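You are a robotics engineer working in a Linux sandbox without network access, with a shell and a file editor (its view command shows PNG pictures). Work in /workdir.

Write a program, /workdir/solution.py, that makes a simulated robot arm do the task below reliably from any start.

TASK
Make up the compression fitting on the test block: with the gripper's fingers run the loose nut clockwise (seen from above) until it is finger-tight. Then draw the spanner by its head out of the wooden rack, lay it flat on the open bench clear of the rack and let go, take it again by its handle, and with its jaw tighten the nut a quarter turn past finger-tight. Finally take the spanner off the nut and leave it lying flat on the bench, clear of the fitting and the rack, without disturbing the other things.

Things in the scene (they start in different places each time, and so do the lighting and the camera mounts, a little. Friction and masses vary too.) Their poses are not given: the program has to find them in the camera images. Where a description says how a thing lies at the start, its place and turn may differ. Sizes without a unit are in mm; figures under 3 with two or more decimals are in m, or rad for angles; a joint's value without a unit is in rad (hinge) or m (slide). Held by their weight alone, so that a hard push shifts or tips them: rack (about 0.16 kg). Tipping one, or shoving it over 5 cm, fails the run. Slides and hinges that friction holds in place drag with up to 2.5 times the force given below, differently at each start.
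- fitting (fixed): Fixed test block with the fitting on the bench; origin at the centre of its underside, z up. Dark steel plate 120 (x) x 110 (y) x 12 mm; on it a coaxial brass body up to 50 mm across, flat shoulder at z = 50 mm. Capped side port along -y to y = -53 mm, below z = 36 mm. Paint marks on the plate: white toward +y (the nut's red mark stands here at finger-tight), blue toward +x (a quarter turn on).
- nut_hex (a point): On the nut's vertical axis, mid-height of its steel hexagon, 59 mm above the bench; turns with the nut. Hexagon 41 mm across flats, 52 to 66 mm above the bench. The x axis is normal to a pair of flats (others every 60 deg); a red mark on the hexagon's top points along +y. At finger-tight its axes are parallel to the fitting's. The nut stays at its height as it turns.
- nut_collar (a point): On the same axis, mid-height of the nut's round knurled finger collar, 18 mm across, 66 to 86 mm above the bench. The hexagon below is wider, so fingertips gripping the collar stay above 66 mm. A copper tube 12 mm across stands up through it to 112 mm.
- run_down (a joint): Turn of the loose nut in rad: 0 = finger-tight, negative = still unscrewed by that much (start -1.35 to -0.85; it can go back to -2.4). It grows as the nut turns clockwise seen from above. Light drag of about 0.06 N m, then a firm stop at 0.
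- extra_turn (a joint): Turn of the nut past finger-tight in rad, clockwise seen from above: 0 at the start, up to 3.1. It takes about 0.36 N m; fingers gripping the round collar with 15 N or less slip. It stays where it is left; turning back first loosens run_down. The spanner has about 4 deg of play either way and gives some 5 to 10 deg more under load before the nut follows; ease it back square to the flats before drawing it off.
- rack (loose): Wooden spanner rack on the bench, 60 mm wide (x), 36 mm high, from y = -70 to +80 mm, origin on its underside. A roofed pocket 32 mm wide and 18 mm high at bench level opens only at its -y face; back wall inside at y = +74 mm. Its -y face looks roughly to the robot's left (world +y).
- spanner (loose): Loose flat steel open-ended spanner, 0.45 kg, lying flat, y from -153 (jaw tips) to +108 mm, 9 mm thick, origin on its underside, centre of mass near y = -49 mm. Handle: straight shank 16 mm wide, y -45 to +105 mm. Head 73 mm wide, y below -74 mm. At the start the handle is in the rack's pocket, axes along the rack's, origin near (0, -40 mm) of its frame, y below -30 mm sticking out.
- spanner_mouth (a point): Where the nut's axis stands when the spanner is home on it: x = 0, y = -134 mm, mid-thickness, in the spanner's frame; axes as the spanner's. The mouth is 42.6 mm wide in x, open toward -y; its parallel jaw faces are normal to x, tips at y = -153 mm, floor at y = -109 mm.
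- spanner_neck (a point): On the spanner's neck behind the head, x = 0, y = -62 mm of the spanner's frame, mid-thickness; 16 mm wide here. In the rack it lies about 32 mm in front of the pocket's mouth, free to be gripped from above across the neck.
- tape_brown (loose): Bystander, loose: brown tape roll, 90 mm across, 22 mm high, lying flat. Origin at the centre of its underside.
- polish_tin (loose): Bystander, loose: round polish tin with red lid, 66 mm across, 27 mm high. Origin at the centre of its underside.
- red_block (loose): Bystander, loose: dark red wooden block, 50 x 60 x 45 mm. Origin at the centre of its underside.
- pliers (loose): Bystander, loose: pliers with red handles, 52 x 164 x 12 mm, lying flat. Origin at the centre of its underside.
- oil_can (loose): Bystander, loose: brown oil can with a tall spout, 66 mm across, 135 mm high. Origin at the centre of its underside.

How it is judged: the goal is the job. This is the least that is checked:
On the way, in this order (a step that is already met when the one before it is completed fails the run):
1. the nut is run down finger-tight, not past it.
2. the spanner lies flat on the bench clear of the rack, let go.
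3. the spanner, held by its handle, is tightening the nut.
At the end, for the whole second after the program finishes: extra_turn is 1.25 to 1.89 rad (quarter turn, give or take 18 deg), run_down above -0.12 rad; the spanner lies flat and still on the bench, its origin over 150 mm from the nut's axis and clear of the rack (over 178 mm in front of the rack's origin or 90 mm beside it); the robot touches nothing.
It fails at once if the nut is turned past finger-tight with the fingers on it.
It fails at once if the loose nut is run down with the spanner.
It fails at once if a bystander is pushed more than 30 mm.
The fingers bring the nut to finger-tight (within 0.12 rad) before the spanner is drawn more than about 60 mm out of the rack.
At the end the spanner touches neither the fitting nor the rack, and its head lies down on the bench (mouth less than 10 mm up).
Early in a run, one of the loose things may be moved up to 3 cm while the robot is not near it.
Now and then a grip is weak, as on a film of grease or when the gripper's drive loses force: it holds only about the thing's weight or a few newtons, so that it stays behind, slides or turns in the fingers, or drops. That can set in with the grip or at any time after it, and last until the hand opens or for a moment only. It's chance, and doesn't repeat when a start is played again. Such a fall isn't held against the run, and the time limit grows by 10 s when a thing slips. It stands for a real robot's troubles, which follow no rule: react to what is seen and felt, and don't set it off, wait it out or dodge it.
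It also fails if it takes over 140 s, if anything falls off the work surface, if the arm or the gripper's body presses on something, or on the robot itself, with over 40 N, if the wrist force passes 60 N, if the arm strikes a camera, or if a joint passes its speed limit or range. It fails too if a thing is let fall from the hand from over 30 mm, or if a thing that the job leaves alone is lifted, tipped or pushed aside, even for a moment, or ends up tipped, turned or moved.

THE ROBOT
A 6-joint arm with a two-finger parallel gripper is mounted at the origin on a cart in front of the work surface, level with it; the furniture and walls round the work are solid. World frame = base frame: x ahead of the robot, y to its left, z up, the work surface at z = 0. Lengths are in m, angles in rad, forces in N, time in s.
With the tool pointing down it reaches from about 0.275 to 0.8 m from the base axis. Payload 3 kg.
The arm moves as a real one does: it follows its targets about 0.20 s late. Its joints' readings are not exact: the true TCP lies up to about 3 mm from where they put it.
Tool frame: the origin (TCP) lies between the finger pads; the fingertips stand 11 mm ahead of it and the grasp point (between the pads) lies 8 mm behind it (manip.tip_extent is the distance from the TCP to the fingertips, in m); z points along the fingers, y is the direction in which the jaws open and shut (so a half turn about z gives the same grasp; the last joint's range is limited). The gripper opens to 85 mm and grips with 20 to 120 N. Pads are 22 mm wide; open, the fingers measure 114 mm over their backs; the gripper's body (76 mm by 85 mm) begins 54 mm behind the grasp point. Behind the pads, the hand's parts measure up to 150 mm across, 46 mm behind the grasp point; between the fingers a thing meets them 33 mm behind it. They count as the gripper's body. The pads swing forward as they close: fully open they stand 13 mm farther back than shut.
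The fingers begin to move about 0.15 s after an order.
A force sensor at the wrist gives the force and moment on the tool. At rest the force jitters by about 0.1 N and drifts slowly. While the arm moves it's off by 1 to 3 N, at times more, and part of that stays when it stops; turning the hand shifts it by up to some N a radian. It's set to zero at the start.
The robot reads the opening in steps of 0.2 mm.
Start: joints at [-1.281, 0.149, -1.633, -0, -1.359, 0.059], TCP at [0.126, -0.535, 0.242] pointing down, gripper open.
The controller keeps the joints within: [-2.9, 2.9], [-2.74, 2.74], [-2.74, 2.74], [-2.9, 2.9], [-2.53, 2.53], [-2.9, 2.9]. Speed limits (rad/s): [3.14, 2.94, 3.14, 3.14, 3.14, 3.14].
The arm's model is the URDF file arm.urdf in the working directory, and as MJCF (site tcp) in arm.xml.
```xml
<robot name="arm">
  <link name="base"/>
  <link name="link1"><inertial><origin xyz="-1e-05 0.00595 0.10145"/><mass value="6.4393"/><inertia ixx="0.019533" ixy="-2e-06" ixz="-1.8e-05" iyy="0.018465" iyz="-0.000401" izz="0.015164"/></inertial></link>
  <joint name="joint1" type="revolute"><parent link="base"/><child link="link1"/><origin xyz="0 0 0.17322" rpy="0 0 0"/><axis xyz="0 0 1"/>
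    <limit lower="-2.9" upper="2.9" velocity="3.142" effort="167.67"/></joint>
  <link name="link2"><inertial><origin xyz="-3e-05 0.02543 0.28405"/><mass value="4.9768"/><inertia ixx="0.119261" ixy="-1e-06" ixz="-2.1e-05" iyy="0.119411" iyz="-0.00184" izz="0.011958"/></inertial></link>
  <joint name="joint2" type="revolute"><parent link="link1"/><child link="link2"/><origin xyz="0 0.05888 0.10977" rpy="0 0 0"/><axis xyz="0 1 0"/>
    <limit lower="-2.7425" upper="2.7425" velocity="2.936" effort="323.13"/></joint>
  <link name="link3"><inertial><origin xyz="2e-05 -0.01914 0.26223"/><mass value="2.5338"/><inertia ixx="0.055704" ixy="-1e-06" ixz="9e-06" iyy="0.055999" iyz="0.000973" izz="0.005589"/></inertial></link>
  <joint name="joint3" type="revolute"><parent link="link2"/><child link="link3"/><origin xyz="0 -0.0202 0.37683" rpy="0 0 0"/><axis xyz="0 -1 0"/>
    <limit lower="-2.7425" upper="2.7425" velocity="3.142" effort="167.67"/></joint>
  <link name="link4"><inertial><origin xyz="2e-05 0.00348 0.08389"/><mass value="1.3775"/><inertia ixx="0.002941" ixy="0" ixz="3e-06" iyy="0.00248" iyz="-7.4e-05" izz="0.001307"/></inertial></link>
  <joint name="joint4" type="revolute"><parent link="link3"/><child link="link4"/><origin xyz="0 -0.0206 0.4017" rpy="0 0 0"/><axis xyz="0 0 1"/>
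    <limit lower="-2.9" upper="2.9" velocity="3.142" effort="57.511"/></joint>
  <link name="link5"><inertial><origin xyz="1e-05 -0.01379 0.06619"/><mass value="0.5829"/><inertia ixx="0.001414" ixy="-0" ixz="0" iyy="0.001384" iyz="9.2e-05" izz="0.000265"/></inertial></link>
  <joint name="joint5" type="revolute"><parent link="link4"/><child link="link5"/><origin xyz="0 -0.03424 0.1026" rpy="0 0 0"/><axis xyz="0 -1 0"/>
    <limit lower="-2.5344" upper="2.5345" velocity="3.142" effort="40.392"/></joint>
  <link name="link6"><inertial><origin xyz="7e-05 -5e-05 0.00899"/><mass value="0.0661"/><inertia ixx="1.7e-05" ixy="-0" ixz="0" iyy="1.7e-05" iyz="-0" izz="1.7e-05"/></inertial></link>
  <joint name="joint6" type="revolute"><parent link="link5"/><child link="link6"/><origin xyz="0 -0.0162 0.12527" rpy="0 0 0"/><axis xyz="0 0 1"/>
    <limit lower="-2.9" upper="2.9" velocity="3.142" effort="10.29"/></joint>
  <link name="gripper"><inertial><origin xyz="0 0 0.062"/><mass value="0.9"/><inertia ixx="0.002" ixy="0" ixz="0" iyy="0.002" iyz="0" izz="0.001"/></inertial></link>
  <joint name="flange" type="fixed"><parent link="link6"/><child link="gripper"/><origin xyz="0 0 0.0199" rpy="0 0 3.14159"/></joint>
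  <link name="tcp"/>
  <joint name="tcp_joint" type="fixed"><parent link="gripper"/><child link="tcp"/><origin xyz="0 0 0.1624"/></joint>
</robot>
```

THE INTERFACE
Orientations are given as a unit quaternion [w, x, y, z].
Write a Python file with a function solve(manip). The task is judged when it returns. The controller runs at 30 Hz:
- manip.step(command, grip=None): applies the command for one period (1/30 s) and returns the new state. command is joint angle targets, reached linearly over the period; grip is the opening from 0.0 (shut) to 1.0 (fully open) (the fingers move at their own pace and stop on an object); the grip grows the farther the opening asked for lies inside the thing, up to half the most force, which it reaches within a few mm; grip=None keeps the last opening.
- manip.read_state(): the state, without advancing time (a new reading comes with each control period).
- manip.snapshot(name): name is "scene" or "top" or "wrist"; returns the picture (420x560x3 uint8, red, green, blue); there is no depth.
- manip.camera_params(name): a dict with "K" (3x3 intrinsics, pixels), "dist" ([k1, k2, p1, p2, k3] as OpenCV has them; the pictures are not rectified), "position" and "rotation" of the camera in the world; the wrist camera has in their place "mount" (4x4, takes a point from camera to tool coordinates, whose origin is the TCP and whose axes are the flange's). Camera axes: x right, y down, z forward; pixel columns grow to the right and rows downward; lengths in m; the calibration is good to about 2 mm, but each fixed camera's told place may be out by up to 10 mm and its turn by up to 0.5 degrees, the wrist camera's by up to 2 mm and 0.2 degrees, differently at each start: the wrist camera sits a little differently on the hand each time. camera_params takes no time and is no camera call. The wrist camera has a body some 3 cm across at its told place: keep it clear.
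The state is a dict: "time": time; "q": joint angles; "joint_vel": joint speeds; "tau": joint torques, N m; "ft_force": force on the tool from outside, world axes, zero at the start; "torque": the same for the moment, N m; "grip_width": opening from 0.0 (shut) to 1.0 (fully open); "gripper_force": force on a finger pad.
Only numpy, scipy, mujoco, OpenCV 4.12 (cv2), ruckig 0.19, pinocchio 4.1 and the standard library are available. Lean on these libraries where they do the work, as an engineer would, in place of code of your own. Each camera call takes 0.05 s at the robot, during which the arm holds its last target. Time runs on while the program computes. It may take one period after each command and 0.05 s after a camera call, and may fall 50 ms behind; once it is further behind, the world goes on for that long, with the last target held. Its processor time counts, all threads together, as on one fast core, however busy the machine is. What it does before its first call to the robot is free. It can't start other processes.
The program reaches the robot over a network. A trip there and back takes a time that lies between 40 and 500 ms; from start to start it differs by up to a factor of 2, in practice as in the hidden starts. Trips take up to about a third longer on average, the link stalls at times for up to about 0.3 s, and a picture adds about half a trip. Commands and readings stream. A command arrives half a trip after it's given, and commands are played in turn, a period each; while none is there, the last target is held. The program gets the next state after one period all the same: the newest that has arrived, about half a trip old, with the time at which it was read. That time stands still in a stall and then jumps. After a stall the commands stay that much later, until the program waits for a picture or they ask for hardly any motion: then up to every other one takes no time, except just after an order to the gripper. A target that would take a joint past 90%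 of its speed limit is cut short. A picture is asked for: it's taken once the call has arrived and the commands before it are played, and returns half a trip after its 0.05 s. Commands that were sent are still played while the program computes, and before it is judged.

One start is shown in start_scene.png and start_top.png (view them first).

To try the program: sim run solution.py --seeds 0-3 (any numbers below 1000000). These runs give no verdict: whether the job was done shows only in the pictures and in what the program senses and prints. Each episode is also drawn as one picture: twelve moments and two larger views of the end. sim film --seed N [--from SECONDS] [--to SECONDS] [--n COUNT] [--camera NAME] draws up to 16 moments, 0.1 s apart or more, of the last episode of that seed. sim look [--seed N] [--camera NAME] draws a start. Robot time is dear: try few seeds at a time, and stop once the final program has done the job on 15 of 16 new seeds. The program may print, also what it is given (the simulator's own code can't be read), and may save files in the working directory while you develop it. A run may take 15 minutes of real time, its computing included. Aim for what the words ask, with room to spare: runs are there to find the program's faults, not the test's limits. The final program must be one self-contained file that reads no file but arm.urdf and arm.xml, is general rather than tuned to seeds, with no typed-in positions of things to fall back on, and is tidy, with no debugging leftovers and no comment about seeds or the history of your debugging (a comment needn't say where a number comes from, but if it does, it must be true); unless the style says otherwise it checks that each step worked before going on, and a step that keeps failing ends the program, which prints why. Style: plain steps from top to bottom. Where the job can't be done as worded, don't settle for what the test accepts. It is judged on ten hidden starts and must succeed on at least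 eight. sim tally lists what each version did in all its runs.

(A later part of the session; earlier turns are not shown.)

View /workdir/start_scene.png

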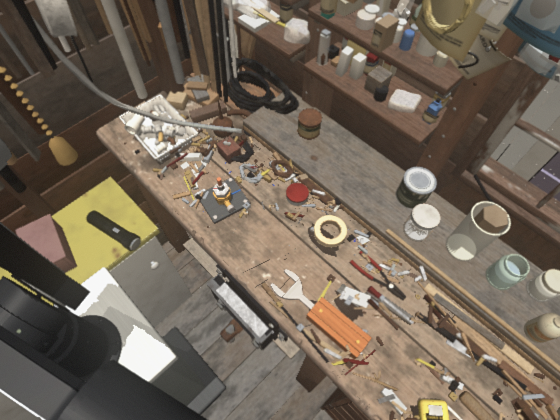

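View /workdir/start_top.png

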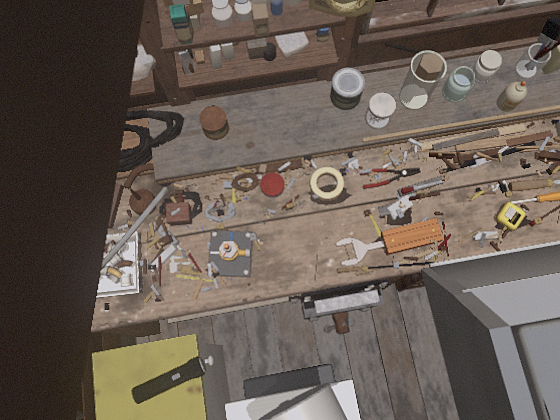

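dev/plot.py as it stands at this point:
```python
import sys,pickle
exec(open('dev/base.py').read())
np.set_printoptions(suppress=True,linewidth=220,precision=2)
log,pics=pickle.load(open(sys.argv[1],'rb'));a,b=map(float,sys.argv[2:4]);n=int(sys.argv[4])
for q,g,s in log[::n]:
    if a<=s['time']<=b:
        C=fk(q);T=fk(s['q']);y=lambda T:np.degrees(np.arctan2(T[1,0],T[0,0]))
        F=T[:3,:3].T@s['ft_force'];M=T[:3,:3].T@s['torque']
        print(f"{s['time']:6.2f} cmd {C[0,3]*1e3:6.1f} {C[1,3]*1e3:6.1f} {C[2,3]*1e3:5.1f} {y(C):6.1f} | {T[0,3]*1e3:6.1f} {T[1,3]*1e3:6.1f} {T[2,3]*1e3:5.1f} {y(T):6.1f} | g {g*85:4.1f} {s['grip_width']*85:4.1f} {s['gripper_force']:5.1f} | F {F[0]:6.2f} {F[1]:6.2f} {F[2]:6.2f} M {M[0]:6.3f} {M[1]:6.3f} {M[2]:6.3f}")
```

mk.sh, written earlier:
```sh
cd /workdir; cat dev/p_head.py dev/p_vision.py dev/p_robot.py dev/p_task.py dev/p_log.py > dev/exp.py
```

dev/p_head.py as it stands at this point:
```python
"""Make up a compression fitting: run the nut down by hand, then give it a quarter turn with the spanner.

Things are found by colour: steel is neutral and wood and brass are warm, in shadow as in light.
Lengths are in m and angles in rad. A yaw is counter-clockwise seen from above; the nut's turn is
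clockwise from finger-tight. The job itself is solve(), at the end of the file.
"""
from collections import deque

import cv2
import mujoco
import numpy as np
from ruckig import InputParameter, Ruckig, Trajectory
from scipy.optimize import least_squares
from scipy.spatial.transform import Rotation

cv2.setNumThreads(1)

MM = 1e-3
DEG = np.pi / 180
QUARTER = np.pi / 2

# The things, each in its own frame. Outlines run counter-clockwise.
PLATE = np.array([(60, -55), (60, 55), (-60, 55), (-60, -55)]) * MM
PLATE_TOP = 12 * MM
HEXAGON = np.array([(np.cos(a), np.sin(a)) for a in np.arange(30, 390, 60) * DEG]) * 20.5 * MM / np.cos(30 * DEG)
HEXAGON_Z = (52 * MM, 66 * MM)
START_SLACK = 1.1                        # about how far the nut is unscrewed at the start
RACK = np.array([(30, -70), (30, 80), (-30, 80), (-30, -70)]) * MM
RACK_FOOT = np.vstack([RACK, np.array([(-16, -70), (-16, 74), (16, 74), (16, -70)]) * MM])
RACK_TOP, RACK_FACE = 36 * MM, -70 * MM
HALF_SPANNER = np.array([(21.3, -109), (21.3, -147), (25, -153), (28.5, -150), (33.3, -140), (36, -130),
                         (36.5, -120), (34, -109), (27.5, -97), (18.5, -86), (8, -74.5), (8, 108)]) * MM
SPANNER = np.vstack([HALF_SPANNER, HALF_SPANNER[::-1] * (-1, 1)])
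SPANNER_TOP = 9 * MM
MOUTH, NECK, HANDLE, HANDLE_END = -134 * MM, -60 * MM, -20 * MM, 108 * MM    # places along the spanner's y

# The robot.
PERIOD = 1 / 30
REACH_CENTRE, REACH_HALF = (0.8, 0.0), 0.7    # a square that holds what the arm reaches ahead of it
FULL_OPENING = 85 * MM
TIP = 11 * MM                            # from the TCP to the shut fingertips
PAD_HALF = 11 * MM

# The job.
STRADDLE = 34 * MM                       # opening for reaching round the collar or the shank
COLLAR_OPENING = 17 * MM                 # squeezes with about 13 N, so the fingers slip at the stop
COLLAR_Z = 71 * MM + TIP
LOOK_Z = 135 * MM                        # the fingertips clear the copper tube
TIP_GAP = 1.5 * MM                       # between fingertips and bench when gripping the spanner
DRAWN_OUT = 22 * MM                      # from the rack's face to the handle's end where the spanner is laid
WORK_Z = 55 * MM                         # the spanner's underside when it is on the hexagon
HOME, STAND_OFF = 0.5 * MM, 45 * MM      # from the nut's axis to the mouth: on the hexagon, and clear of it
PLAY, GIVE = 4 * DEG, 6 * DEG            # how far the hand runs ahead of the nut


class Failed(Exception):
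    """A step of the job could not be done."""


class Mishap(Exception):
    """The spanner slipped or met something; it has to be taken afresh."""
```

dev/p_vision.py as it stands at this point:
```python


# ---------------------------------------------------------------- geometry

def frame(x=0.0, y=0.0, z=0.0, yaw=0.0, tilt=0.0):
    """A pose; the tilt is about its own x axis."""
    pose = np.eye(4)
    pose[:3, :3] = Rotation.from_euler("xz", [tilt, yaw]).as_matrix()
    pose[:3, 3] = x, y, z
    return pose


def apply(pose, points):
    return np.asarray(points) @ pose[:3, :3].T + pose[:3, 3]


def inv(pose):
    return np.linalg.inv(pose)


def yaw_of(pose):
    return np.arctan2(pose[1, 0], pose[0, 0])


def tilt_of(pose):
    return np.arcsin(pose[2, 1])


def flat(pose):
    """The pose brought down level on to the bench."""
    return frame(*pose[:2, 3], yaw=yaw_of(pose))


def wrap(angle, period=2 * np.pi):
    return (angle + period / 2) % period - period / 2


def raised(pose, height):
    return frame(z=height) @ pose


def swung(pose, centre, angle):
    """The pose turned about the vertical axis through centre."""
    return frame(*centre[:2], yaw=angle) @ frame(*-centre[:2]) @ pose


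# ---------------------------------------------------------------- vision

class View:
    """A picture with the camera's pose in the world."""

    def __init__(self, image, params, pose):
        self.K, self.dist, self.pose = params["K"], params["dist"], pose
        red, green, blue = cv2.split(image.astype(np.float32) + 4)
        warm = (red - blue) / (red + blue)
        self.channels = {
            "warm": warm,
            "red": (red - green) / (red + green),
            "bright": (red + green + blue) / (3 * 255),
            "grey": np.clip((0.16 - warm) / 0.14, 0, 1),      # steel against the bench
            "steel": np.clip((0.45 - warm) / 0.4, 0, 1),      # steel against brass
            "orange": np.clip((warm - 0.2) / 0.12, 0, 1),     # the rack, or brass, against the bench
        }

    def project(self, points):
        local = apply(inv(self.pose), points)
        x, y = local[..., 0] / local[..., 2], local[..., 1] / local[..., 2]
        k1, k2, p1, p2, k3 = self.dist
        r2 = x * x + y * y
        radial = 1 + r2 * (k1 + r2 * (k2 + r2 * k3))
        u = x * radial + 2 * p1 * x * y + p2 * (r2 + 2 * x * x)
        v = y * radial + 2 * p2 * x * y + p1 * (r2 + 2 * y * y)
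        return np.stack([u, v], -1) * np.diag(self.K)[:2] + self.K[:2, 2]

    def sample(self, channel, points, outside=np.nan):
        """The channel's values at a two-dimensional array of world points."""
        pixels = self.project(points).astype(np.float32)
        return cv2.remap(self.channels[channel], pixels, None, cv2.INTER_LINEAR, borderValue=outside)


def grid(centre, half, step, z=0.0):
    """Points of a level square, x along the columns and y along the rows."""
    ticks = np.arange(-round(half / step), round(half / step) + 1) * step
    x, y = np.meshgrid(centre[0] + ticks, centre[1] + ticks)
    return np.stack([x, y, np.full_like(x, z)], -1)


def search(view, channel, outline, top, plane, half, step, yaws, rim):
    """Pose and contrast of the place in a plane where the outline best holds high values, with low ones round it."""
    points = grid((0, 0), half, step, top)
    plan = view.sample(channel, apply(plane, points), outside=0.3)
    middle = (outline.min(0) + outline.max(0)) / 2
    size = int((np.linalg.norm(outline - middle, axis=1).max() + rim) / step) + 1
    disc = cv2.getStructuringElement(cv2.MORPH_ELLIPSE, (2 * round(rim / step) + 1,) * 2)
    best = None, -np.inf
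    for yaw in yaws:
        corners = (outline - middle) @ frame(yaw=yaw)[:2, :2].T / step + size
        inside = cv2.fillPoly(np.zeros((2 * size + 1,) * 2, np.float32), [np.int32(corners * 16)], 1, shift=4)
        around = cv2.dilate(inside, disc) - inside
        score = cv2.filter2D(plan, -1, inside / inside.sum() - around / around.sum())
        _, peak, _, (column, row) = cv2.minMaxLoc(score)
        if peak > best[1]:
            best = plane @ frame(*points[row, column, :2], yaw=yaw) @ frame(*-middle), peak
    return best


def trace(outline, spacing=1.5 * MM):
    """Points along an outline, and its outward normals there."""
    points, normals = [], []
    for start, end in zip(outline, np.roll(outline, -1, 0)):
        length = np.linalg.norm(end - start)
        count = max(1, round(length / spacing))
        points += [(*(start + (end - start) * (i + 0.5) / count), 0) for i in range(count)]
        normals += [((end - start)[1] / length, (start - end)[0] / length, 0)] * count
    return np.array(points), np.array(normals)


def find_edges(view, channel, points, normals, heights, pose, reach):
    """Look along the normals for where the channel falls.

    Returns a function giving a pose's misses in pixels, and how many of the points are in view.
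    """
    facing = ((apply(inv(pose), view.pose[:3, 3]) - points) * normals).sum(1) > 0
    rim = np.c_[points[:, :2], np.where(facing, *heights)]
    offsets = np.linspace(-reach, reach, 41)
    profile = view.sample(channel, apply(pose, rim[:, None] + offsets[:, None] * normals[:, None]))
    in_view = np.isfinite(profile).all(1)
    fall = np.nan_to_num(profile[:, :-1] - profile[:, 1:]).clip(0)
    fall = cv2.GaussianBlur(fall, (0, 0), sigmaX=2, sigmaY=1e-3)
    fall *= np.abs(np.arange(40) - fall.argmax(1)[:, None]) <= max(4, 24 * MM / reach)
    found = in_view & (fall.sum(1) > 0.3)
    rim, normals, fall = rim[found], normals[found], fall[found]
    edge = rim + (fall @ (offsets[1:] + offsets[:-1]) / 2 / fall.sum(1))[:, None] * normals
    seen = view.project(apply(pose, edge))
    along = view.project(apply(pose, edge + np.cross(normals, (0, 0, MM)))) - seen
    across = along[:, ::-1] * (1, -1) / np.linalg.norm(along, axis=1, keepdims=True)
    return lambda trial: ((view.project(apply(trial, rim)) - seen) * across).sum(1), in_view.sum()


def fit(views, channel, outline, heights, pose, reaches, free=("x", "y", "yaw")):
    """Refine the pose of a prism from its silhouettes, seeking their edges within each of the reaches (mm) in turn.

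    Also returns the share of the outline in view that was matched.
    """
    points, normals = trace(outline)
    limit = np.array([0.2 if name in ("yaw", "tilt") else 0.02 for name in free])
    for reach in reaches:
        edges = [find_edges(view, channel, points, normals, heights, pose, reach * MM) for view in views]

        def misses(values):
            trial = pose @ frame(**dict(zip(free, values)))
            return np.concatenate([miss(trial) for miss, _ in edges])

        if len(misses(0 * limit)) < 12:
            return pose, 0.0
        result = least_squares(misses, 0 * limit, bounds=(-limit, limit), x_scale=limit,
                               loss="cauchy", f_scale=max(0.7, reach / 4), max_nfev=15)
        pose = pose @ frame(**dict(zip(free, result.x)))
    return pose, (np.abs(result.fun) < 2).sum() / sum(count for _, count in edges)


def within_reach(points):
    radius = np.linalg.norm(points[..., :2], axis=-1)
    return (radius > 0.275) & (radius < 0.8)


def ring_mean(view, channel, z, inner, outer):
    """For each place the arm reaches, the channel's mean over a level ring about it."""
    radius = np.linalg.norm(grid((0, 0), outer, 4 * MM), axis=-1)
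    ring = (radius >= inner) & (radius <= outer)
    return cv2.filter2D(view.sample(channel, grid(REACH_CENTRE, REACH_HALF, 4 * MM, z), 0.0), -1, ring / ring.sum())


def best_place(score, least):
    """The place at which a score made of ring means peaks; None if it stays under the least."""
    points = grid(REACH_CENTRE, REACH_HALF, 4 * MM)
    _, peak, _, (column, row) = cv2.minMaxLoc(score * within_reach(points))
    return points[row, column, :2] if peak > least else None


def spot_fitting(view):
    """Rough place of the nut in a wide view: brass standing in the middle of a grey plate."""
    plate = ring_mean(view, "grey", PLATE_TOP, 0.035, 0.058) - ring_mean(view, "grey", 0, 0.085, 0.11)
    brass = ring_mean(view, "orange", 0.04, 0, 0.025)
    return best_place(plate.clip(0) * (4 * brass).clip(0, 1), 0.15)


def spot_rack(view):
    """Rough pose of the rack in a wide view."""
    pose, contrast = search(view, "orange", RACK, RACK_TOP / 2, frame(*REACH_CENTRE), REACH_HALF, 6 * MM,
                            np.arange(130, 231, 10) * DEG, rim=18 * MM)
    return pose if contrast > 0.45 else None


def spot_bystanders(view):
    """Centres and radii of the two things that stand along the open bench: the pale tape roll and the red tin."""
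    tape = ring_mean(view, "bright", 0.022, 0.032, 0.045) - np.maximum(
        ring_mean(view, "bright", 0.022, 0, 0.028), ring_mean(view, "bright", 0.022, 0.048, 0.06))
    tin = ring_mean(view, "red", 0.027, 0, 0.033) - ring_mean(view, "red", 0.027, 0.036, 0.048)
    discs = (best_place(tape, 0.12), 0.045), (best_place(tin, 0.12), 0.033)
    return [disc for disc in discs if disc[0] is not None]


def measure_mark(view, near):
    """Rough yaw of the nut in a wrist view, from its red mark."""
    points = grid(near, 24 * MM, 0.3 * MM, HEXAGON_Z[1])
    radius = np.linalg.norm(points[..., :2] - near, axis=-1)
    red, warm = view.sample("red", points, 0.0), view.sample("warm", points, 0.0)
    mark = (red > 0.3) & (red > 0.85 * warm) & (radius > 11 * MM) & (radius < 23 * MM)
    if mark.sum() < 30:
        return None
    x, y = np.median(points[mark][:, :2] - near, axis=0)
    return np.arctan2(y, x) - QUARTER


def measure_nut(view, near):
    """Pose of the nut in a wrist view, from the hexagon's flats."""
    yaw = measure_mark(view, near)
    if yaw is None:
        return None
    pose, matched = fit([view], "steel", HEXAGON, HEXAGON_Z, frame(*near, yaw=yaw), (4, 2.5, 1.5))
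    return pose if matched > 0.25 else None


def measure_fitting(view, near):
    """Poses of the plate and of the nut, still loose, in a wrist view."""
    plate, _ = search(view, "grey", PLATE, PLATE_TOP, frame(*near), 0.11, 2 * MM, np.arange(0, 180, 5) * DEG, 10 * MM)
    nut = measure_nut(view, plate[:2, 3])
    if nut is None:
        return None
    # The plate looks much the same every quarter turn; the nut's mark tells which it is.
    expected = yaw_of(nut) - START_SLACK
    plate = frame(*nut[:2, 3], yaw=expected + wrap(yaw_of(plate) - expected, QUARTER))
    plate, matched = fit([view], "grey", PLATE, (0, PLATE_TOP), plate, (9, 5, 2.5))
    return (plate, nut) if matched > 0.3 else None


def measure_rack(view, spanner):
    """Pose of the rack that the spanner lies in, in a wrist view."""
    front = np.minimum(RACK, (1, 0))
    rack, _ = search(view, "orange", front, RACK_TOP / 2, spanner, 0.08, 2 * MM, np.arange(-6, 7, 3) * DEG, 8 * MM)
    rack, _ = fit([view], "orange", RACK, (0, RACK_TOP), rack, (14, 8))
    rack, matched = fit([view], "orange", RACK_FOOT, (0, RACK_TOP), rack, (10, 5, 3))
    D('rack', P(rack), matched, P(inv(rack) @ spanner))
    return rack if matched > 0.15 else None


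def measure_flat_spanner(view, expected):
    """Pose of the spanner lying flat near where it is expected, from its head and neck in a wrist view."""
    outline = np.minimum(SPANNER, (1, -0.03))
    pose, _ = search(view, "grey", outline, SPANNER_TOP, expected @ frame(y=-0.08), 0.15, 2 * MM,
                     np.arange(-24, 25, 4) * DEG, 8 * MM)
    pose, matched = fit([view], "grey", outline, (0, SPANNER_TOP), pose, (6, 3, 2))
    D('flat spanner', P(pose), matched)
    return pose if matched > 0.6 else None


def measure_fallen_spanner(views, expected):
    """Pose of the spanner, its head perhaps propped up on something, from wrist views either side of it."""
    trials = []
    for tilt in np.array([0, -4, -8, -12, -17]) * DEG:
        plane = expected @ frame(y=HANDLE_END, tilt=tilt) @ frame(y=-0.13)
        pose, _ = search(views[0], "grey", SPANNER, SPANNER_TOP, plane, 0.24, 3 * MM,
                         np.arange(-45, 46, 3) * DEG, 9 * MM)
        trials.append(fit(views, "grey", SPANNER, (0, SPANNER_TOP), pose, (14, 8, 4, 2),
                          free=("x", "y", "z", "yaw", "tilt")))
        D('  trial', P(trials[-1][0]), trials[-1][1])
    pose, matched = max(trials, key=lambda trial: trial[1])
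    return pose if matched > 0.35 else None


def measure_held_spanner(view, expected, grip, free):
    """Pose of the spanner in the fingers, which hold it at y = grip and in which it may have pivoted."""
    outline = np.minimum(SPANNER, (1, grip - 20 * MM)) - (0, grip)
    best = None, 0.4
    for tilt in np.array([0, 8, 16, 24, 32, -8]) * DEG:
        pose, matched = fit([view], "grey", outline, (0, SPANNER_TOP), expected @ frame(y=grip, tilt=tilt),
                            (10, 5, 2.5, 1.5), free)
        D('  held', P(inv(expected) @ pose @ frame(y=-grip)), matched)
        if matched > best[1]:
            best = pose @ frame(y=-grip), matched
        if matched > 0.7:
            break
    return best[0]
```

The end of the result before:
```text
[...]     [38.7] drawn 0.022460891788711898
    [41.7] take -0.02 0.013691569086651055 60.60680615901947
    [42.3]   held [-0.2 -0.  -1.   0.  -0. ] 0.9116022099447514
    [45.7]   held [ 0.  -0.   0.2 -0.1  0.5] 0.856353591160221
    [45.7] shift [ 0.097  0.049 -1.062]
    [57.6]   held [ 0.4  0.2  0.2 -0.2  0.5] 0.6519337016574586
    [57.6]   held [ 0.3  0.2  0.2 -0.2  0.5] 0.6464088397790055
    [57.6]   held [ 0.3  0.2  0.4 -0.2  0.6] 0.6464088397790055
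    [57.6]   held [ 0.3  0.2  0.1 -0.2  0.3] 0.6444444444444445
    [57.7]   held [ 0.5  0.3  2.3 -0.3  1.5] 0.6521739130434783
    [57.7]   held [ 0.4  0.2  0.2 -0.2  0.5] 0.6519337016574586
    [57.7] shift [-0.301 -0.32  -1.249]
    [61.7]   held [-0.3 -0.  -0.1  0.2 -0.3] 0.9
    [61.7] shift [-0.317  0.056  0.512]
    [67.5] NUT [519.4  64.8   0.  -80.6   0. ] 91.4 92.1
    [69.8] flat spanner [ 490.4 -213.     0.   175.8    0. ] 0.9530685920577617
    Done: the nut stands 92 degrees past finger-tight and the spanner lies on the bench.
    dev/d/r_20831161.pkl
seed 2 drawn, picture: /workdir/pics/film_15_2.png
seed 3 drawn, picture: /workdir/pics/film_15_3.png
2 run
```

```bash
cd /workdir; python dev/plot.py dev/d/r_20830880.pkl 45.4 67 6
```

View /workdir/pics/film_15_2.png

```text
 45.61 cmd  487.9  -77.3  67.6   62.6 |  486.1  -80.8  67.6   62.5 | g  0.0 13.7  58.6 | F   0.38  -1.42   4.98 M -0.009 -0.157 -0.007
 45.77 cmd  490.6  -72.1  67.6   62.7 |  486.1  -80.8  67.6   62.5 | g  0.0 13.7  58.6 | F   0.26  -1.49   4.91 M -0.012 -0.145 -0.006
 45.98 cmd  491.1  -71.1  67.6   62.7 |  486.2  -80.3  67.6   62.5 | g  0.0 13.7  58.6 | F   0.03  -1.27   5.00 M -0.023 -0.185  0.003
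 46.18 cmd  492.5  -68.4  67.6   62.7 |  486.9  -75.9  67.6   62.7 | g  0.0 13.7  58.6 | F   0.57  -1.29   4.88 M -0.005 -0.136 -0.008
 46.33 cmd  493.9  -65.8  67.6   62.7 |  488.0  -73.3  68.1   62.8 | g  0.0 13.7  58.6 | F   0.34  -1.77   5.60 M  0.028 -0.157 -0.014
 46.62 cmd  495.2  -63.1  67.6   62.7 |  491.4  -70.1  67.9   62.7 | g  0.0 13.7  58.6 | F   0.11  -1.41   5.49 M -0.005 -0.154 -0.011
 46.80 cmd  496.6  -60.5  67.6   62.7 |  492.9  -67.7  67.7   62.7 | g  0.0 13.7  58.6 | F   0.09  -1.54   5.03 M -0.011 -0.159  0.003
 47.02 cmd  498.0  -57.8  67.6   62.7 |  494.6  -64.8  67.6   62.7 | g  0.0 13.7  58.6 | F   0.24  -1.15   5.10 M -0.011 -0.156  0.002
 47.21 cmd  499.4  -55.1  67.6   62.7 |  496.1  -62.2  67.6   62.7 | g  0.0 13.7  58.6 | F   0.38  -1.67   5.41 M -0.011 -0.153 -0.001
 47.39 cmd  500.8  -52.5  67.6   62.7 |  497.5  -59.8  67.6   62.7 | g  0.0 13.7  58.6 | F   0.20  -1.43   5.12 M -0.007 -0.156  0.002
 47.58 cmd  502.1  -49.8  67.6   62.7 |  498.9  -57.2  67.6   62.7 | g  0.0 13.7  58.6 | F   0.24  -1.63   4.98 M -0.004 -0.150 -0.009
 47.80 cmd  503.5  -47.1  67.6   62.7 |  500.5  -54.4  67.7   62.7 | g  0.0 13.7  58.6 | F   0.26  -1.51   5.04 M -0.006 -0.157 -0.004
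 48.00 cmd  504.9  -44.5  67.6   62.7 |  501.3  -51.7  67.6   62.7 | g  0.0 13.7  58.6 | F   0.24  -1.31   5.28 M -0.001 -0.161 -0.006
 48.19 cmd  506.3  -41.8  67.6   62.7 |  502.6  -49.2  67.6   62.7 | g  0.0 13.7  58.6 | F   0.28  -1.31   5.21 M -0.010 -0.160 -0.002
 48.38 cmd  505.9  -41.1  67.6   62.3 |  503.8  -46.6  67.6   62.7 | g  0.0 13.7  58.6 | F   0.30  -1.41   4.95 M -0.006 -0.156 -0.007
 48.58 cmd  498.3  -36.8  67.6   58.0 |  505.1  -44.0  67.6   62.7 | g  0.0 13.7  58.6 | F   0.32  -1.23   5.06 M -0.013 -0.151 -0.005
 48.76 cmd  490.0  -31.1  67.6   53.0 |  506.1  -42.1  67.6   62.7 | g  0.0 13.7  58.6 | F   0.60  -1.33   5.28 M -0.017 -0.146 -0.009
 49.01 cmd  482.3  -24.7  67.6   47.9 |  505.3  -39.6  67.2   60.6 | g  0.0 13.7  58.8 | F   0.25  -3.10   4.41 M  0.336 -0.177 -0.293
 49.17 cmd  475.2  -17.7  67.6   42.9 |  498.1  -35.8  66.3   57.2 | g  0.0 13.7  58.7 | F   0.80  -0.71   4.87 M -0.202 -0.109 -0.089
 49.38 cmd  468.7  -10.0  67.6   37.9 |  491.5  -31.2  67.0   53.0 | g  0.0 13.7  58.7 | F   0.32   2.26   5.74 M -0.657 -0.207 -0.191
 49.59 cmd  462.9   -1.9  67.6   32.9 |  483.7  -24.8  67.0   48.0 | g  0.0 13.7  58.7 | F   0.37   2.88   5.37 M -0.742 -0.279 -0.138
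 49.78 cmd  457.9    6.8  67.6   27.9 |  476.8  -18.2  67.0   43.2 | g  0.0 13.7  58.7 | F  -0.58   2.54   5.66 M -0.764 -0.324 -0.122
 50.01 cmd  453.6   15.8  67.6   22.9 |  469.4   -9.6  67.0   37.6 | g  0.0 13.7  58.7 | F  -0.66   3.45   5.58 M -0.810 -0.339 -0.090
 50.20 cmd  450.1   25.2  67.6   17.9 |  463.7   -1.7  67.0   32.7 | g  0.0 13.7  58.7 | F  -0.90   3.79   5.51 M -0.854 -0.338 -0.067
 50.41 cmd  447.5   34.9  67.6   12.9 |  458.4    7.4  67.0   27.5 | g  0.0 13.7  58.7 | F  -0.89   3.66   5.48 M -0.895 -0.301 -0.038
 50.61 cmd  445.7   44.7  67.6    7.9 |  454.1   16.6  67.1   22.4 | g  0.0 13.7  58.7 | F  -0.42   4.27   5.39 M -0.938 -0.235  0.000
 50.78 cmd  444.8   54.7  67.6    2.9 |  451.0   24.9  67.1   18.0 | g  0.0 13.7  58.7 | F   0.31   3.88   5.60 M -0.986 -0.148  0.019
 51.02 cmd  444.7   64.7  67.6   -2.2 |  447.9   36.3  67.1   12.2 | g  0.0 13.7  58.7 | F   0.54   4.73   5.86 M -1.036 -0.010  0.061
 51.21 cmd  445.5   74.7  67.6   -7.2 |  446.3   45.8  67.1    7.3 | g  0.0 13.7  58.7 | F   1.38   4.71   5.94 M -1.072  0.136  0.080
 51.38 cmd  447.2   84.5  67.6  -12.2 |  445.4   54.6  67.1    2.9 | g  0.0 13.7  58.7 | F   3.91   5.51   5.46 M -1.137  0.555  0.119
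 51.58 cmd  449.8   94.2  67.6  -17.2 |  445.0   64.5  67.2   -2.1 | g  0.0 13.7  58.6 | F  10.50   4.85   5.78 M -1.143  1.877  0.103
 51.80 cmd  453.2  103.6  67.6  -22.2 |  445.4   75.2  68.2   -7.6 | g  0.0 13.7  58.6 | F  10.07   4.33   7.26 M -1.057  1.669  0.074
 51.97 cmd  457.4  112.7  67.6  -27.2 |  446.8   83.2  68.2  -11.7 | g  0.0 13.7  58.6 | F   9.79   4.12   6.50 M -0.971  1.622  0.014
 52.17 cmd  462.3  121.4  67.6  -32.2 |  449.4   93.3  68.0  -16.9 | g  0.0 13.7  58.6 | F   9.23   4.13   6.73 M -1.017  1.495  0.042
 52.37 cmd  467.6  129.0  67.6  -36.9 |  452.6  102.4  67.8  -21.7 | g  0.0 13.7  58.7 | F   7.96   4.73   7.05 M -1.063  1.286  0.055
 52.58 cmd  468.3  129.9  67.6  -37.4 |  456.8  111.7  67.8  -27.0 | g  0.0 13.7  58.7 | F   8.50   4.60   6.61 M -0.993  1.499  0.021
 52.77 cmd  468.3  129.9  67.6  -37.4 |  461.5  120.0  67.7  -31.7 | g  0.0 13.7  58.7 | F   9.35   4.77   6.90 M -0.932  1.641  0.005
 52.98 cmd  468.3  129.9  67.6  -37.4 |  466.3  127.3  67.6  -36.1 | g  0.0 13.7  58.7 | F  11.14   4.23   6.48 M -0.944  1.864  0.038
 53.21 cmd  467.4  128.8  67.6  -36.7 |  468.0  129.5  67.6  -37.5 | g  0.0 13.7  58.7 | F  11.40   4.09   6.50 M -0.865  1.986 -0.022
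 53.38 cmd  464.0  123.9  67.6  -33.7 |  468.2  129.7  67.6  -37.7 | g  0.0 13.7  58.7 | F  11.40   3.95   6.65 M -0.844  1.982 -0.028
 53.61 cmd  460.8  118.9  67.6  -30.7 |  468.2  129.8  67.6  -37.7 | g  0.0 13.7  58.7 | F  11.19   4.10   6.92 M -0.867  1.988  0.023
 53.77 cmd  457.9  113.8  67.6  -27.8 |  467.9  129.6  67.6  -36.2 | g  0.0 13.7  59.2 | F  11.18   8.23   6.29 M -1.785  1.898  0.580
 54.01 cmd  457.6  113.1  67.6  -27.4 |  462.3  127.3  65.9  -32.8 | g  0.0 13.7  59.7 | F   0.99   7.21   4.52 M -1.508  0.105  0.833
 54.19 cmd  457.6  113.1  67.6  -27.4 |  459.0  123.1  65.9  -30.1 | g  0.0 13.7  59.6 | F  -2.28   6.06   4.87 M -1.288 -0.404  0.769
 54.41 cmd  457.6  113.1  67.6  -27.4 |  456.7  119.2  66.2  -28.0 | g  0.0 13.7  59.5 | F  -1.41   5.35   5.14 M -1.118 -0.401  0.765
 54.60 cmd  457.6  113.1  67.6  -27.4 |  456.3  118.5  66.2  -27.6 | g  0.0 13.7  59.6 | F  -1.71   5.21   5.05 M -1.136 -0.415  0.789
 54.74 cmd  457.6  113.1  67.6  -27.4 |  456.2  118.4  66.1  -27.5 | g  0.0 13.7  59.6 | F  -1.88   5.13   5.09 M -1.134 -0.419  0.791
 54.99 cmd  457.4  113.2  67.7  -27.4 |  456.2  118.3  66.1  -27.5 | g  0.0 13.7  59.6 | F  -1.92   5.29   5.03 M -1.144 -0.423  0.803
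 55.22 cmd  451.7  116.2  67.9  -27.4 |  456.2  118.3  66.1  -27.5 | g  0.0 13.7  59.6 | F  -1.86   5.30   5.03 M -1.139 -0.421  0.801
 55.38 cmd  444.6  119.9  68.3  -27.4 |  456.2  118.3  66.1  -27.5 | g  0.0 13.7  59.6 | F  -1.83   5.25   4.99 M -1.139 -0.425  0.801
 55.59 cmd  437.5  123.6  68.7  -27.4 |  455.6  118.1  66.3  -27.5 | g  0.0 13.7  59.4 | F   0.86   4.40   5.52 M -1.008  0.012  0.671
 55.75 cmd  430.4  127.2  69.0  -27.4 |  452.0  117.0  66.7  -27.6 | g  0.0 13.7  59.0 | F   0.58   0.93   5.12 M -0.274 -0.058  0.148
 55.86 cmd  423.3  130.9  69.4  -27.4 |  448.8  118.1  67.5  -27.6 | g  0.0 13.7  59.0 | F  -0.17  -0.41   4.58 M -0.047 -0.117  0.031
 56.13 cmd  418.2  133.6  69.6  -27.4 |  439.4  122.8  68.7  -27.5 | g  0.0 13.7  59.0 | F   0.07  -0.51   4.76 M -0.006 -0.150  0.005
 56.40 cmd  418.1  133.6  69.6  -27.4 |  431.3  126.9  69.1  -27.5 | g  0.0 13.7  59.0 | F  -0.10  -0.33   5.23 M -0.002 -0.150  0.004
 56.60 cmd  418.1  133.6  69.6  -27.4 |  424.5  130.3  69.3  -27.4 | g  0.0 13.7  59.0 | F  -0.51  -0.62   4.76 M -0.001 -0.159  0.003
 56.80 cmd  418.1  133.6  69.6  -27.4 |  419.4  133.1  69.7  -27.4 | g  0.0 13.7  59.0 | F  -0.33  -0.35   5.11 M  0.005 -0.181 -0.002
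 57.73 cmd  417.7  133.2  69.6  -27.3 |  418.1  133.6  69.6  -27.4 | g  0.0 13.7  59.0 | F  -0.17  -0.41   5.28 M -0.003 -0.153  0.004
 57.95 cmd  411.2  126.7  69.6  -24.1 |  418.1  133.6  69.6  -27.4 | g  0.0 13.7  59.0 | F  -0.11  -0.53   5.20 M -0.004 -0.159  0.001
 58.14 cmd  398.2  110.8  69.4  -17.1 |  418.2  133.7  69.7  -27.4 | g  0.0 13.7  59.0 | F  -0.20  -0.72   5.11 M -0.022 -0.152  0.031
 58.34 cmd  386.3   91.5  69.3   -9.7 |  415.7  133.3  69.8  -25.9 | g  0.0 13.7  59.0 | F  -0.34  -1.10   4.77 M  0.048 -0.187 -0.004
 58.48 cmd  376.8   70.2  69.2   -2.3 |  410.3  127.5  69.5  -23.3 | g  0.0 13.7  59.0 | F  -0.16  -0.65   5.18 M  0.011 -0.146  0.009
 58.75 cmd  370.0   47.1  69.0    5.1 |  395.2  107.1  69.4  -14.7 | g  0.0 13.7  59.0 | F  -0.94  -0.96   4.92 M -0.019 -0.175  0.008
 58.93 cmd  366.2   22.6  68.9   12.6 |  386.1   89.5  69.4   -8.0 | g  0.0 13.7  59.0 | F  -0.60  -1.45   5.59 M -0.020 -0.176  0.009
 59.14 cmd  365.7   -3.0  68.7   20.0 |  378.5   69.3  69.4   -1.0 | g  0.0 13.7  59.0 | F  -0.63  -1.28   5.00 M -0.006 -0.161  0.010
 59.33 cmd  368.6  -29.2  68.6   27.4 |  372.7   48.4  69.3    5.7 | g  0.0 13.7  59.0 | F  -0.85  -0.86   4.73 M -0.007 -0.174  0.003
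 59.52 cmd  375.1  -55.5  68.5   34.8 |  369.4   25.1  69.2   12.8 | g  0.0 13.7  59.0 | F  -0.63  -1.63   4.44 M -0.016 -0.179  0.005
 59.74 cmd  385.2  -81.4  68.3   42.3 |  368.6   -2.6  69.2   20.8 | g  0.0 13.7  59.0 | F  -0.63  -0.41   5.78 M -0.021 -0.163  0.004
 59.88 cmd  398.9 -106.5  68.2   49.7 |  367.8  -21.0  68.7   26.0 | g  0.0 13.7  59.0 | F  -0.46  -1.38   5.32 M -0.000 -0.213 -0.002
 60.13 cmd  416.2 -130.2  68.1   57.1 |  374.9  -53.1  68.7   35.2 | g  0.0 13.7  59.0 | F   0.05  -2.25   4.52 M -0.020 -0.175  0.003
 60.33 cmd  436.9 -152.1  67.9   64.5 |  384.3  -77.2  68.7   42.3 | g  0.0 13.7  59.0 | F  -0.47  -1.82   5.08 M -0.022 -0.175  0.000
 60.51 cmd  460.8 -171.6  67.8   72.0 |  396.7  -99.5  68.8   49.0 | g  0.0 13.7  59.0 | F   0.60  -2.22   4.94 M -0.007 -0.176 -0.013
 60.74 cmd  487.4 -188.3  67.6   79.3 |  417.7 -126.4  68.9   57.6 | g  0.0 13.7  59.0 | F   0.21  -1.70   5.19 M -0.008 -0.177 -0.002
 60.94 cmd  507.2 -197.9  67.5   84.4 |  438.6 -148.2  69.2   65.0 | g  0.0 13.7  59.0 | F   0.47  -2.00   4.95 M -0.005 -0.168 -0.008
 61.12 cmd  510.9 -199.5  67.5   85.3 |  460.6 -166.1  69.3   71.8 | g  0.0 13.7  59.0 | F   0.37  -0.81   5.25 M -0.010 -0.174 -0.008
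 61.32 cmd  510.9 -199.5  67.5   85.3 |  485.5 -181.9  69.4   78.6 | g  0.0 13.7  59.0 | F   1.08  -1.39   5.93 M -0.055 -0.179 -0.018
 61.55 cmd  510.9 -199.5  67.5   85.3 |  506.0 -192.8  68.8   83.9 | g  0.0 13.7  59.0 | F   0.90  -0.83   4.93 M -0.078 -0.157 -0.005
 61.69 cmd  510.9 -199.5  67.5   85.3 |  509.4 -196.2  68.3   85.0 | g  0.0 13.7  59.0 | F   0.82  -1.21   5.27 M -0.044 -0.165 -0.011
 61.93 cmd  510.9 -199.5  67.5   85.3 |  510.6 -198.7  67.6   85.3 | g  0.0 13.7  59.0 | F   1.00  -1.49   5.18 M -0.034 -0.158 -0.011
 62.66 cmd  510.8 -199.5  64.5   85.3 |  510.9 -199.5  67.5   85.3 | g  0.0 13.7  59.0 | F   0.98  -1.32   5.18 M -0.031 -0.154 -0.019
 62.89 cmd  510.3 -199.5  47.1   84.9 |  510.9 -199.5  67.5   85.3 | g  0.0 13.7  59.0 | F   1.03  -1.30   5.07 M -0.042 -0.154 -0.013
 63.07 cmd  509.8 -199.5  28.0   84.6 |  510.8 -199.5  67.3   85.3 | g  0.0 13.7  59.0 | F   1.20  -1.09   4.84 M -0.036 -0.156 -0.014
 63.26 cmd  509.6 -199.6  21.6   84.4 |  510.8 -200.2  61.8   85.3 | g  0.0 13.7  59.0 | F   0.72  -2.05   4.65 M -0.011 -0.146 -0.017
 63.47 cmd  509.6 -199.6  20.0   84.4 |  512.7 -201.7  45.0   85.0 | g  0.0 13.7  59.0 | F   0.49  -0.89   4.62 M -0.050 -0.151 -0.008
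 63.68 cmd  509.6 -199.6  17.0   84.4 |  509.8 -200.1  26.5   84.6 | g  0.0 13.7  59.0 | F   0.76  -1.05   5.50 M -0.021 -0.178 -0.007
 63.82 cmd  509.6 -199.6  14.0   84.4 |  509.7 -199.8  23.0   84.5 | g  0.0 13.7  59.0 | F   0.70  -1.37   5.39 M -0.031 -0.179 -0.015
 64.06 cmd  509.6 -199.6  13.6   84.4 |  509.9 -199.7  20.2   84.5 | g  0.0 13.7  59.0 | F   0.78  -1.30   5.12 M -0.032 -0.172 -0.013
 64.29 cmd  509.6 -199.6  13.6   84.4 |  509.7 -199.6  16.4   84.4 | g  0.0 13.7  59.0 | F   0.85  -1.24   5.14 M -0.033 -0.177 -0.011
 64.46 cmd  509.6 -199.6  13.6   84.4 |  509.6 -199.5  14.3   84.4 | g 34.0 13.7  59.0 | F   0.69  -1.19   5.24 M -0.025 -0.181 -0.007
 64.66 cmd  509.6 -199.6  13.6   84.4 |  509.6 -199.6  13.7   84.4 | g 34.0 13.7  59.0 | F   0.66  -1.14   5.17 M -0.027 -0.177 -0.013
 64.86 cmd  509.6 -199.6  13.6   84.4 |  509.7 -199.6  13.7   84.4 | g 34.0 13.7  59.0 | F   0.72  -1.16   5.06 M -0.030 -0.184 -0.012
 65.08 cmd  509.6 -199.6  13.6   84.4 |  509.7 -199.6  13.7   84.4 | g 34.0 33.9   0.0 | F   0.82  -1.19   0.36 M -0.011 -0.013 -0.005
 65.26 cmd  509.6 -199.6  14.1   84.4 |  509.7 -199.6  13.7   84.4 | g 34.0 34.0   0.0 | F   0.83  -1.24  -0.01 M -0.021 -0.016 -0.012
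 65.47 cmd  509.6 -199.6  39.4   84.4 |  509.7 -199.6  13.7   84.4 | g 34.0 34.0   0.0 | F   0.79  -1.29  -0.04 M -0.012 -0.015 -0.011
 65.68 cmd  509.6 -199.6  97.0   84.4 |  509.7 -199.6  13.7   84.4 | g 34.0 34.0   0.0 | F   0.81  -1.30  -0.12 M -0.017 -0.019 -0.011
 65.84 cmd  509.6 -199.6 132.6   84.4 |  509.3 -199.4  14.2   84.4 | g 34.0 34.0   0.0 | F   0.71  -0.75   0.51 M -0.040 -0.022 -0.016
 66.09 cmd  509.8 -199.0 134.9   84.4 |  504.7 -197.7  45.8   84.5 | g 34.0 34.0   0.0 | F   0.75  -1.24   1.75 M -0.006 -0.014 -0.008
 66.22 cmd  517.6 -171.9 135.0   84.4 |  506.3 -198.1  78.5   84.5 | g 34.0 34.0   0.0 | F   0.99  -1.42   0.57 M -0.023 -0.016 -0.010
 66.49 cmd  531.6  -96.5 135.0   84.4 |  508.1 -198.5 125.7   84.5 | g 34.0 34.0   0.0 | F   0.79  -1.54   0.10 M -0.024 -0.014 -0.008
 66.67 cmd  534.8  -23.5 135.0   84.4 |  509.1 -196.9 131.8   83.9 | g 34.0 34.0   0.0 | F  -0.11  -1.41   0.69 M  0.019 -0.093 -0.010
 66.85 cmd  533.7    0.2 134.9   84.4 |  520.0 -169.2 136.0   83.7 | g 34.0 34.0   0.0 | F   0.10  -1.44  -0.56 M -0.019 -0.095 -0.012
```

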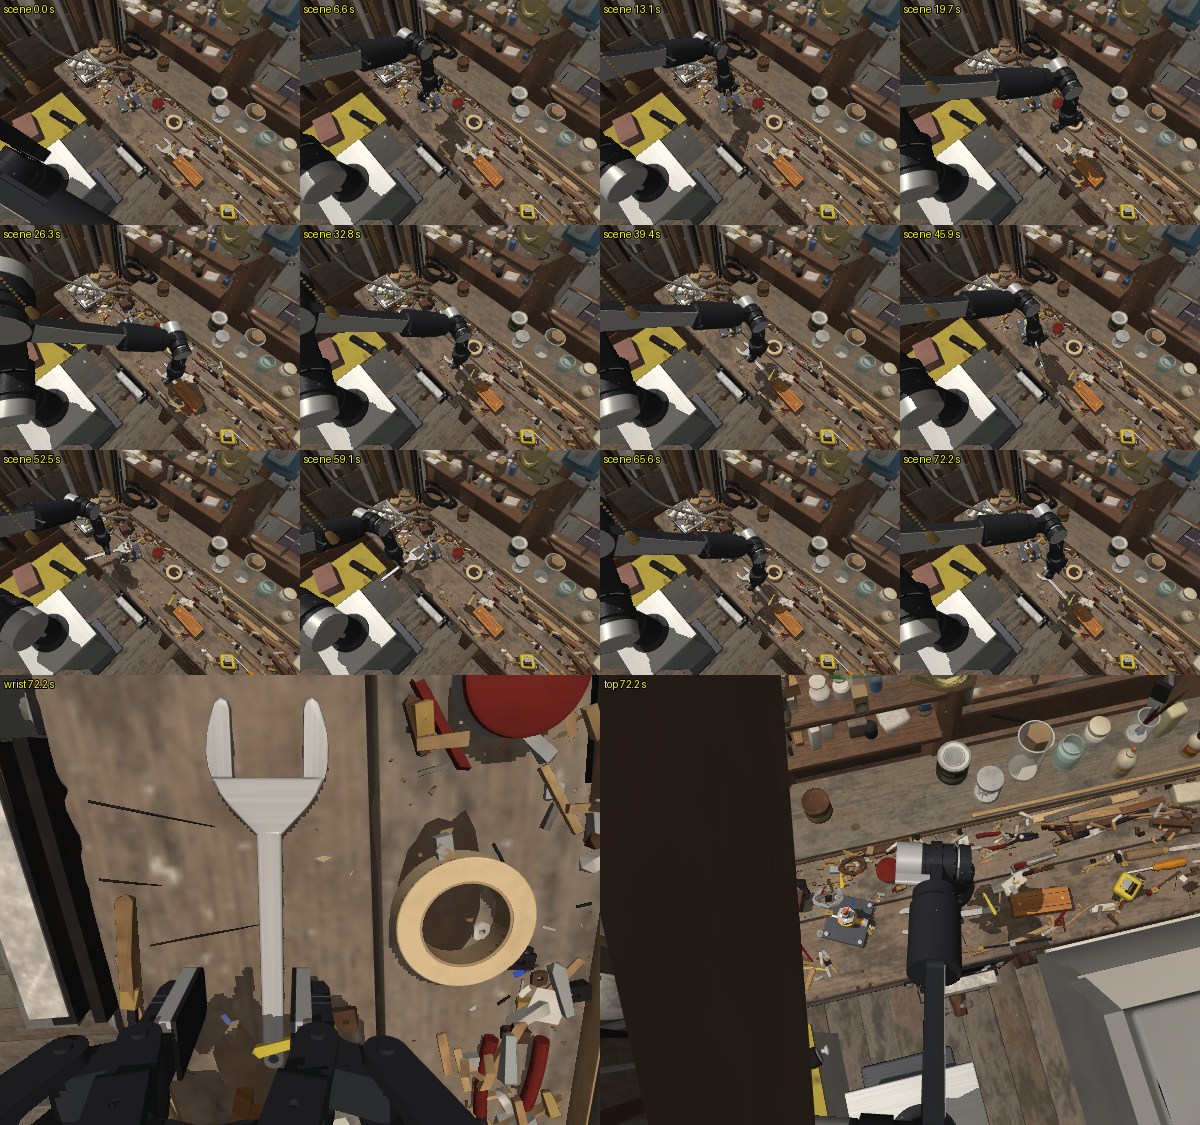

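```bash
cd /workdir; sed -i 's/^PLAY, GIVE = 4 \* DEG, 6 \* DEG /PLAY, GIVE = 4 * DEG, 4 * DEG /' dev/p_head.py; sed -i 's/if matched > 0.7:/if matched > 0.6:/' dev/p_vision.py; sh dev/mk.sh; for s in 26 11 6; do sim run dev/exp.py --seeds $s; done 2>&1 | grep -v "fitting \["
```

```text
seed 26: ran (21.55 s, 0.4 s of it while the program computed)
  peaks (forces smoothed over 0.04 s; joint_speed as a share of its limit): {'wrist_N': 2.94, 'joint_speed': 0.67}
  printed:
    [11.0] squeeze 13.099557280540466 0.017294613583138177
    [16.9] NUT [534.5 -46.7   0.   -3.4   0. ] -1.1 0.1
    [20.0] flat spanner [ 476.9 -363.1    0.   175.3    0. ] 0.899641577060932
    [20.1] rack [ 474.3 -405.6    0.   175.6    0. ] 0.4896073903002309 [  0.7 -42.5   0.   -0.3   0. ]
    [20.1] veer 0.0 0.0 [(array([ 0.62 , -0.188]), 0.045), (array([ 0.652, -0.044]), 0.033)]
    Stopped: there is no room to draw the spanner.
    dev/d/r_20881210.pkl
seed 26 drawn, picture: /workdir/pics/film_16_26.png
1 run
seed 11: ran (71.07 s, 0.5 s of it while the program computed)
  peaks (forces smoothed over 0.04 s; joint_speed as a share of its limit): {'wrist_N': 23.97, 'joint_speed': 0.67}
  printed:
    [11.2] squeeze 13.101793885231018 0.017294613583138177
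    [17.4] NUT [517.9  22.9   0.  -35.    0. ] -1.0 0.0
    [20.8] flat spanner [ 476.9 -366.7    0.   175.6    0. ] 0.9169675090252708
    [20.8] rack [ 476.4 -403.2    0.   175.3    0. ] 0.46284501061571126 [  2.6 -36.4   0.    0.3   0. ]
    [20.8] veer 8.0 0.019720271343140992 [(array([ 0.648, -0.26 ]), 0.045), (array([ 0.66 , -0.036]), 0.033)]
    [25.0] height error -7.382726143018159e-05
    [29.2] neck 0.0135114168618267 60.702558517456055 [ 0.423  1.565 -5.144]
    [37.8] flat spanner [ 475.3 -202.9    0.  -176.8    0. ] 0.953405017921147
    [37.8] drawn 0.02253466499698252
    [40.7] take -0.02 0.013691569086651055 60.5587352514267
    [41.2]   held [ 0.1  0.3 -2.6  0.2  0. ] 0.918918918918919
    [44.5]   held [ 0.4 -0.1  0.1 -0.4  0.3] 0.8540540540540541
    [44.5] shift [ 0.49  -0.203 -0.59 ]
    [56.3]   held [-1.2  0.8  1.4  1.1  3.9] 0.7225130890052356
    [56.3] shift [-0.201  1.739 -7.821]
    [61.0]   held [ 0.9 -0.   0.1 -0.3  0.4] 0.8541666666666666
    [61.0] shift [-0.261 -0.012 -0.806]
    [67.4] NUT [ 518.    22.8    0.  -124.6    0. ] 89.9 89.6
    [69.5] flat spanner [ 476.1 -203.     0.  -176.6    0. ] 0.910394265232975
    Done: the nut stands 90 degrees past finger-tight and the spanner lies on the bench.
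    dev/d/r_20958980.pkl
seed 11 drawn, picture: /workdir/pics/film_17_11.png
1 run
seed 6: ran (73.59 s, 0.47 s of it while the program computed)
  peaks (forces smoothed over 0.04 s; joint_speed as a share of its limit): {'wrist_N': 20.79, 'joint_speed': 0.68}
  printed:
    [11.2] squeeze 13.097507894039154 0.017294613583138177
    [17.9] NUT [545.6 108.1   0.   -3.1   0. ] -0.8 0.0
    [21.5] flat spanner [ 475.4 -462.6    0.   178.6    0. ] 0.931899641577061
    [21.5] rack [ 475.1 -505.5    0.   177.8    0. ] 0.4702127659574468 [  1.3 -43.    0.    0.8   0. ]
    [21.5] veer 0.0 0.07783171937099448 [(array([ 0.656, -0.172]), 0.045), (array([ 0.668, -0.02 ]), 0.033)]
    [25.5] height error -5.099477077916137e-05
    [29.7] neck 0.0135114168618267 60.79942846298218 [-1.811 -3.082 -5.187]
    [38.2] flat spanner [ 483.1 -305.6    0.   178.     0. ] 0.9354838709677419
    [38.2] drawn 0.02214771893391404
    [41.2] take -0.02 0.013691569086651055 60.65804994106293
    [41.7]   held [-0.3 -0.2 -0.6  0.1 -0. ] 0.9060773480662984
    [45.9]   held [ 0.1 -0.1 -0.  -0.2 -0.1] 0.8715083798882681
    [45.9] shift [0.34 0.1  0.15]
    [58.4]   held [ 0.6  0.2  0.2 -0.3  0.6] 0.7
    [58.4] shift [-0.16  -0.049 -1.099]
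    [63.8]   held [-0.1  0.1  0.1  0.3  0.3] 0.9060773480662984
    [63.8] shift [-0.484 -0.04  -0.584]
    [69.7] NUT [545.8 108.3   0.  -93.1   0. ] 90.2 90.1
    [72.1] flat spanner [ 483.4 -305.8    0.   178.2    0. ] 0.931899641577061
    Done: the nut stands 90 degrees past finger-tight and the spanner lies on the bench.
    dev/d/r_21039045.pkl
seed 6 drawn, picture: /workdir/pics/film_18_6.png
1 run
```

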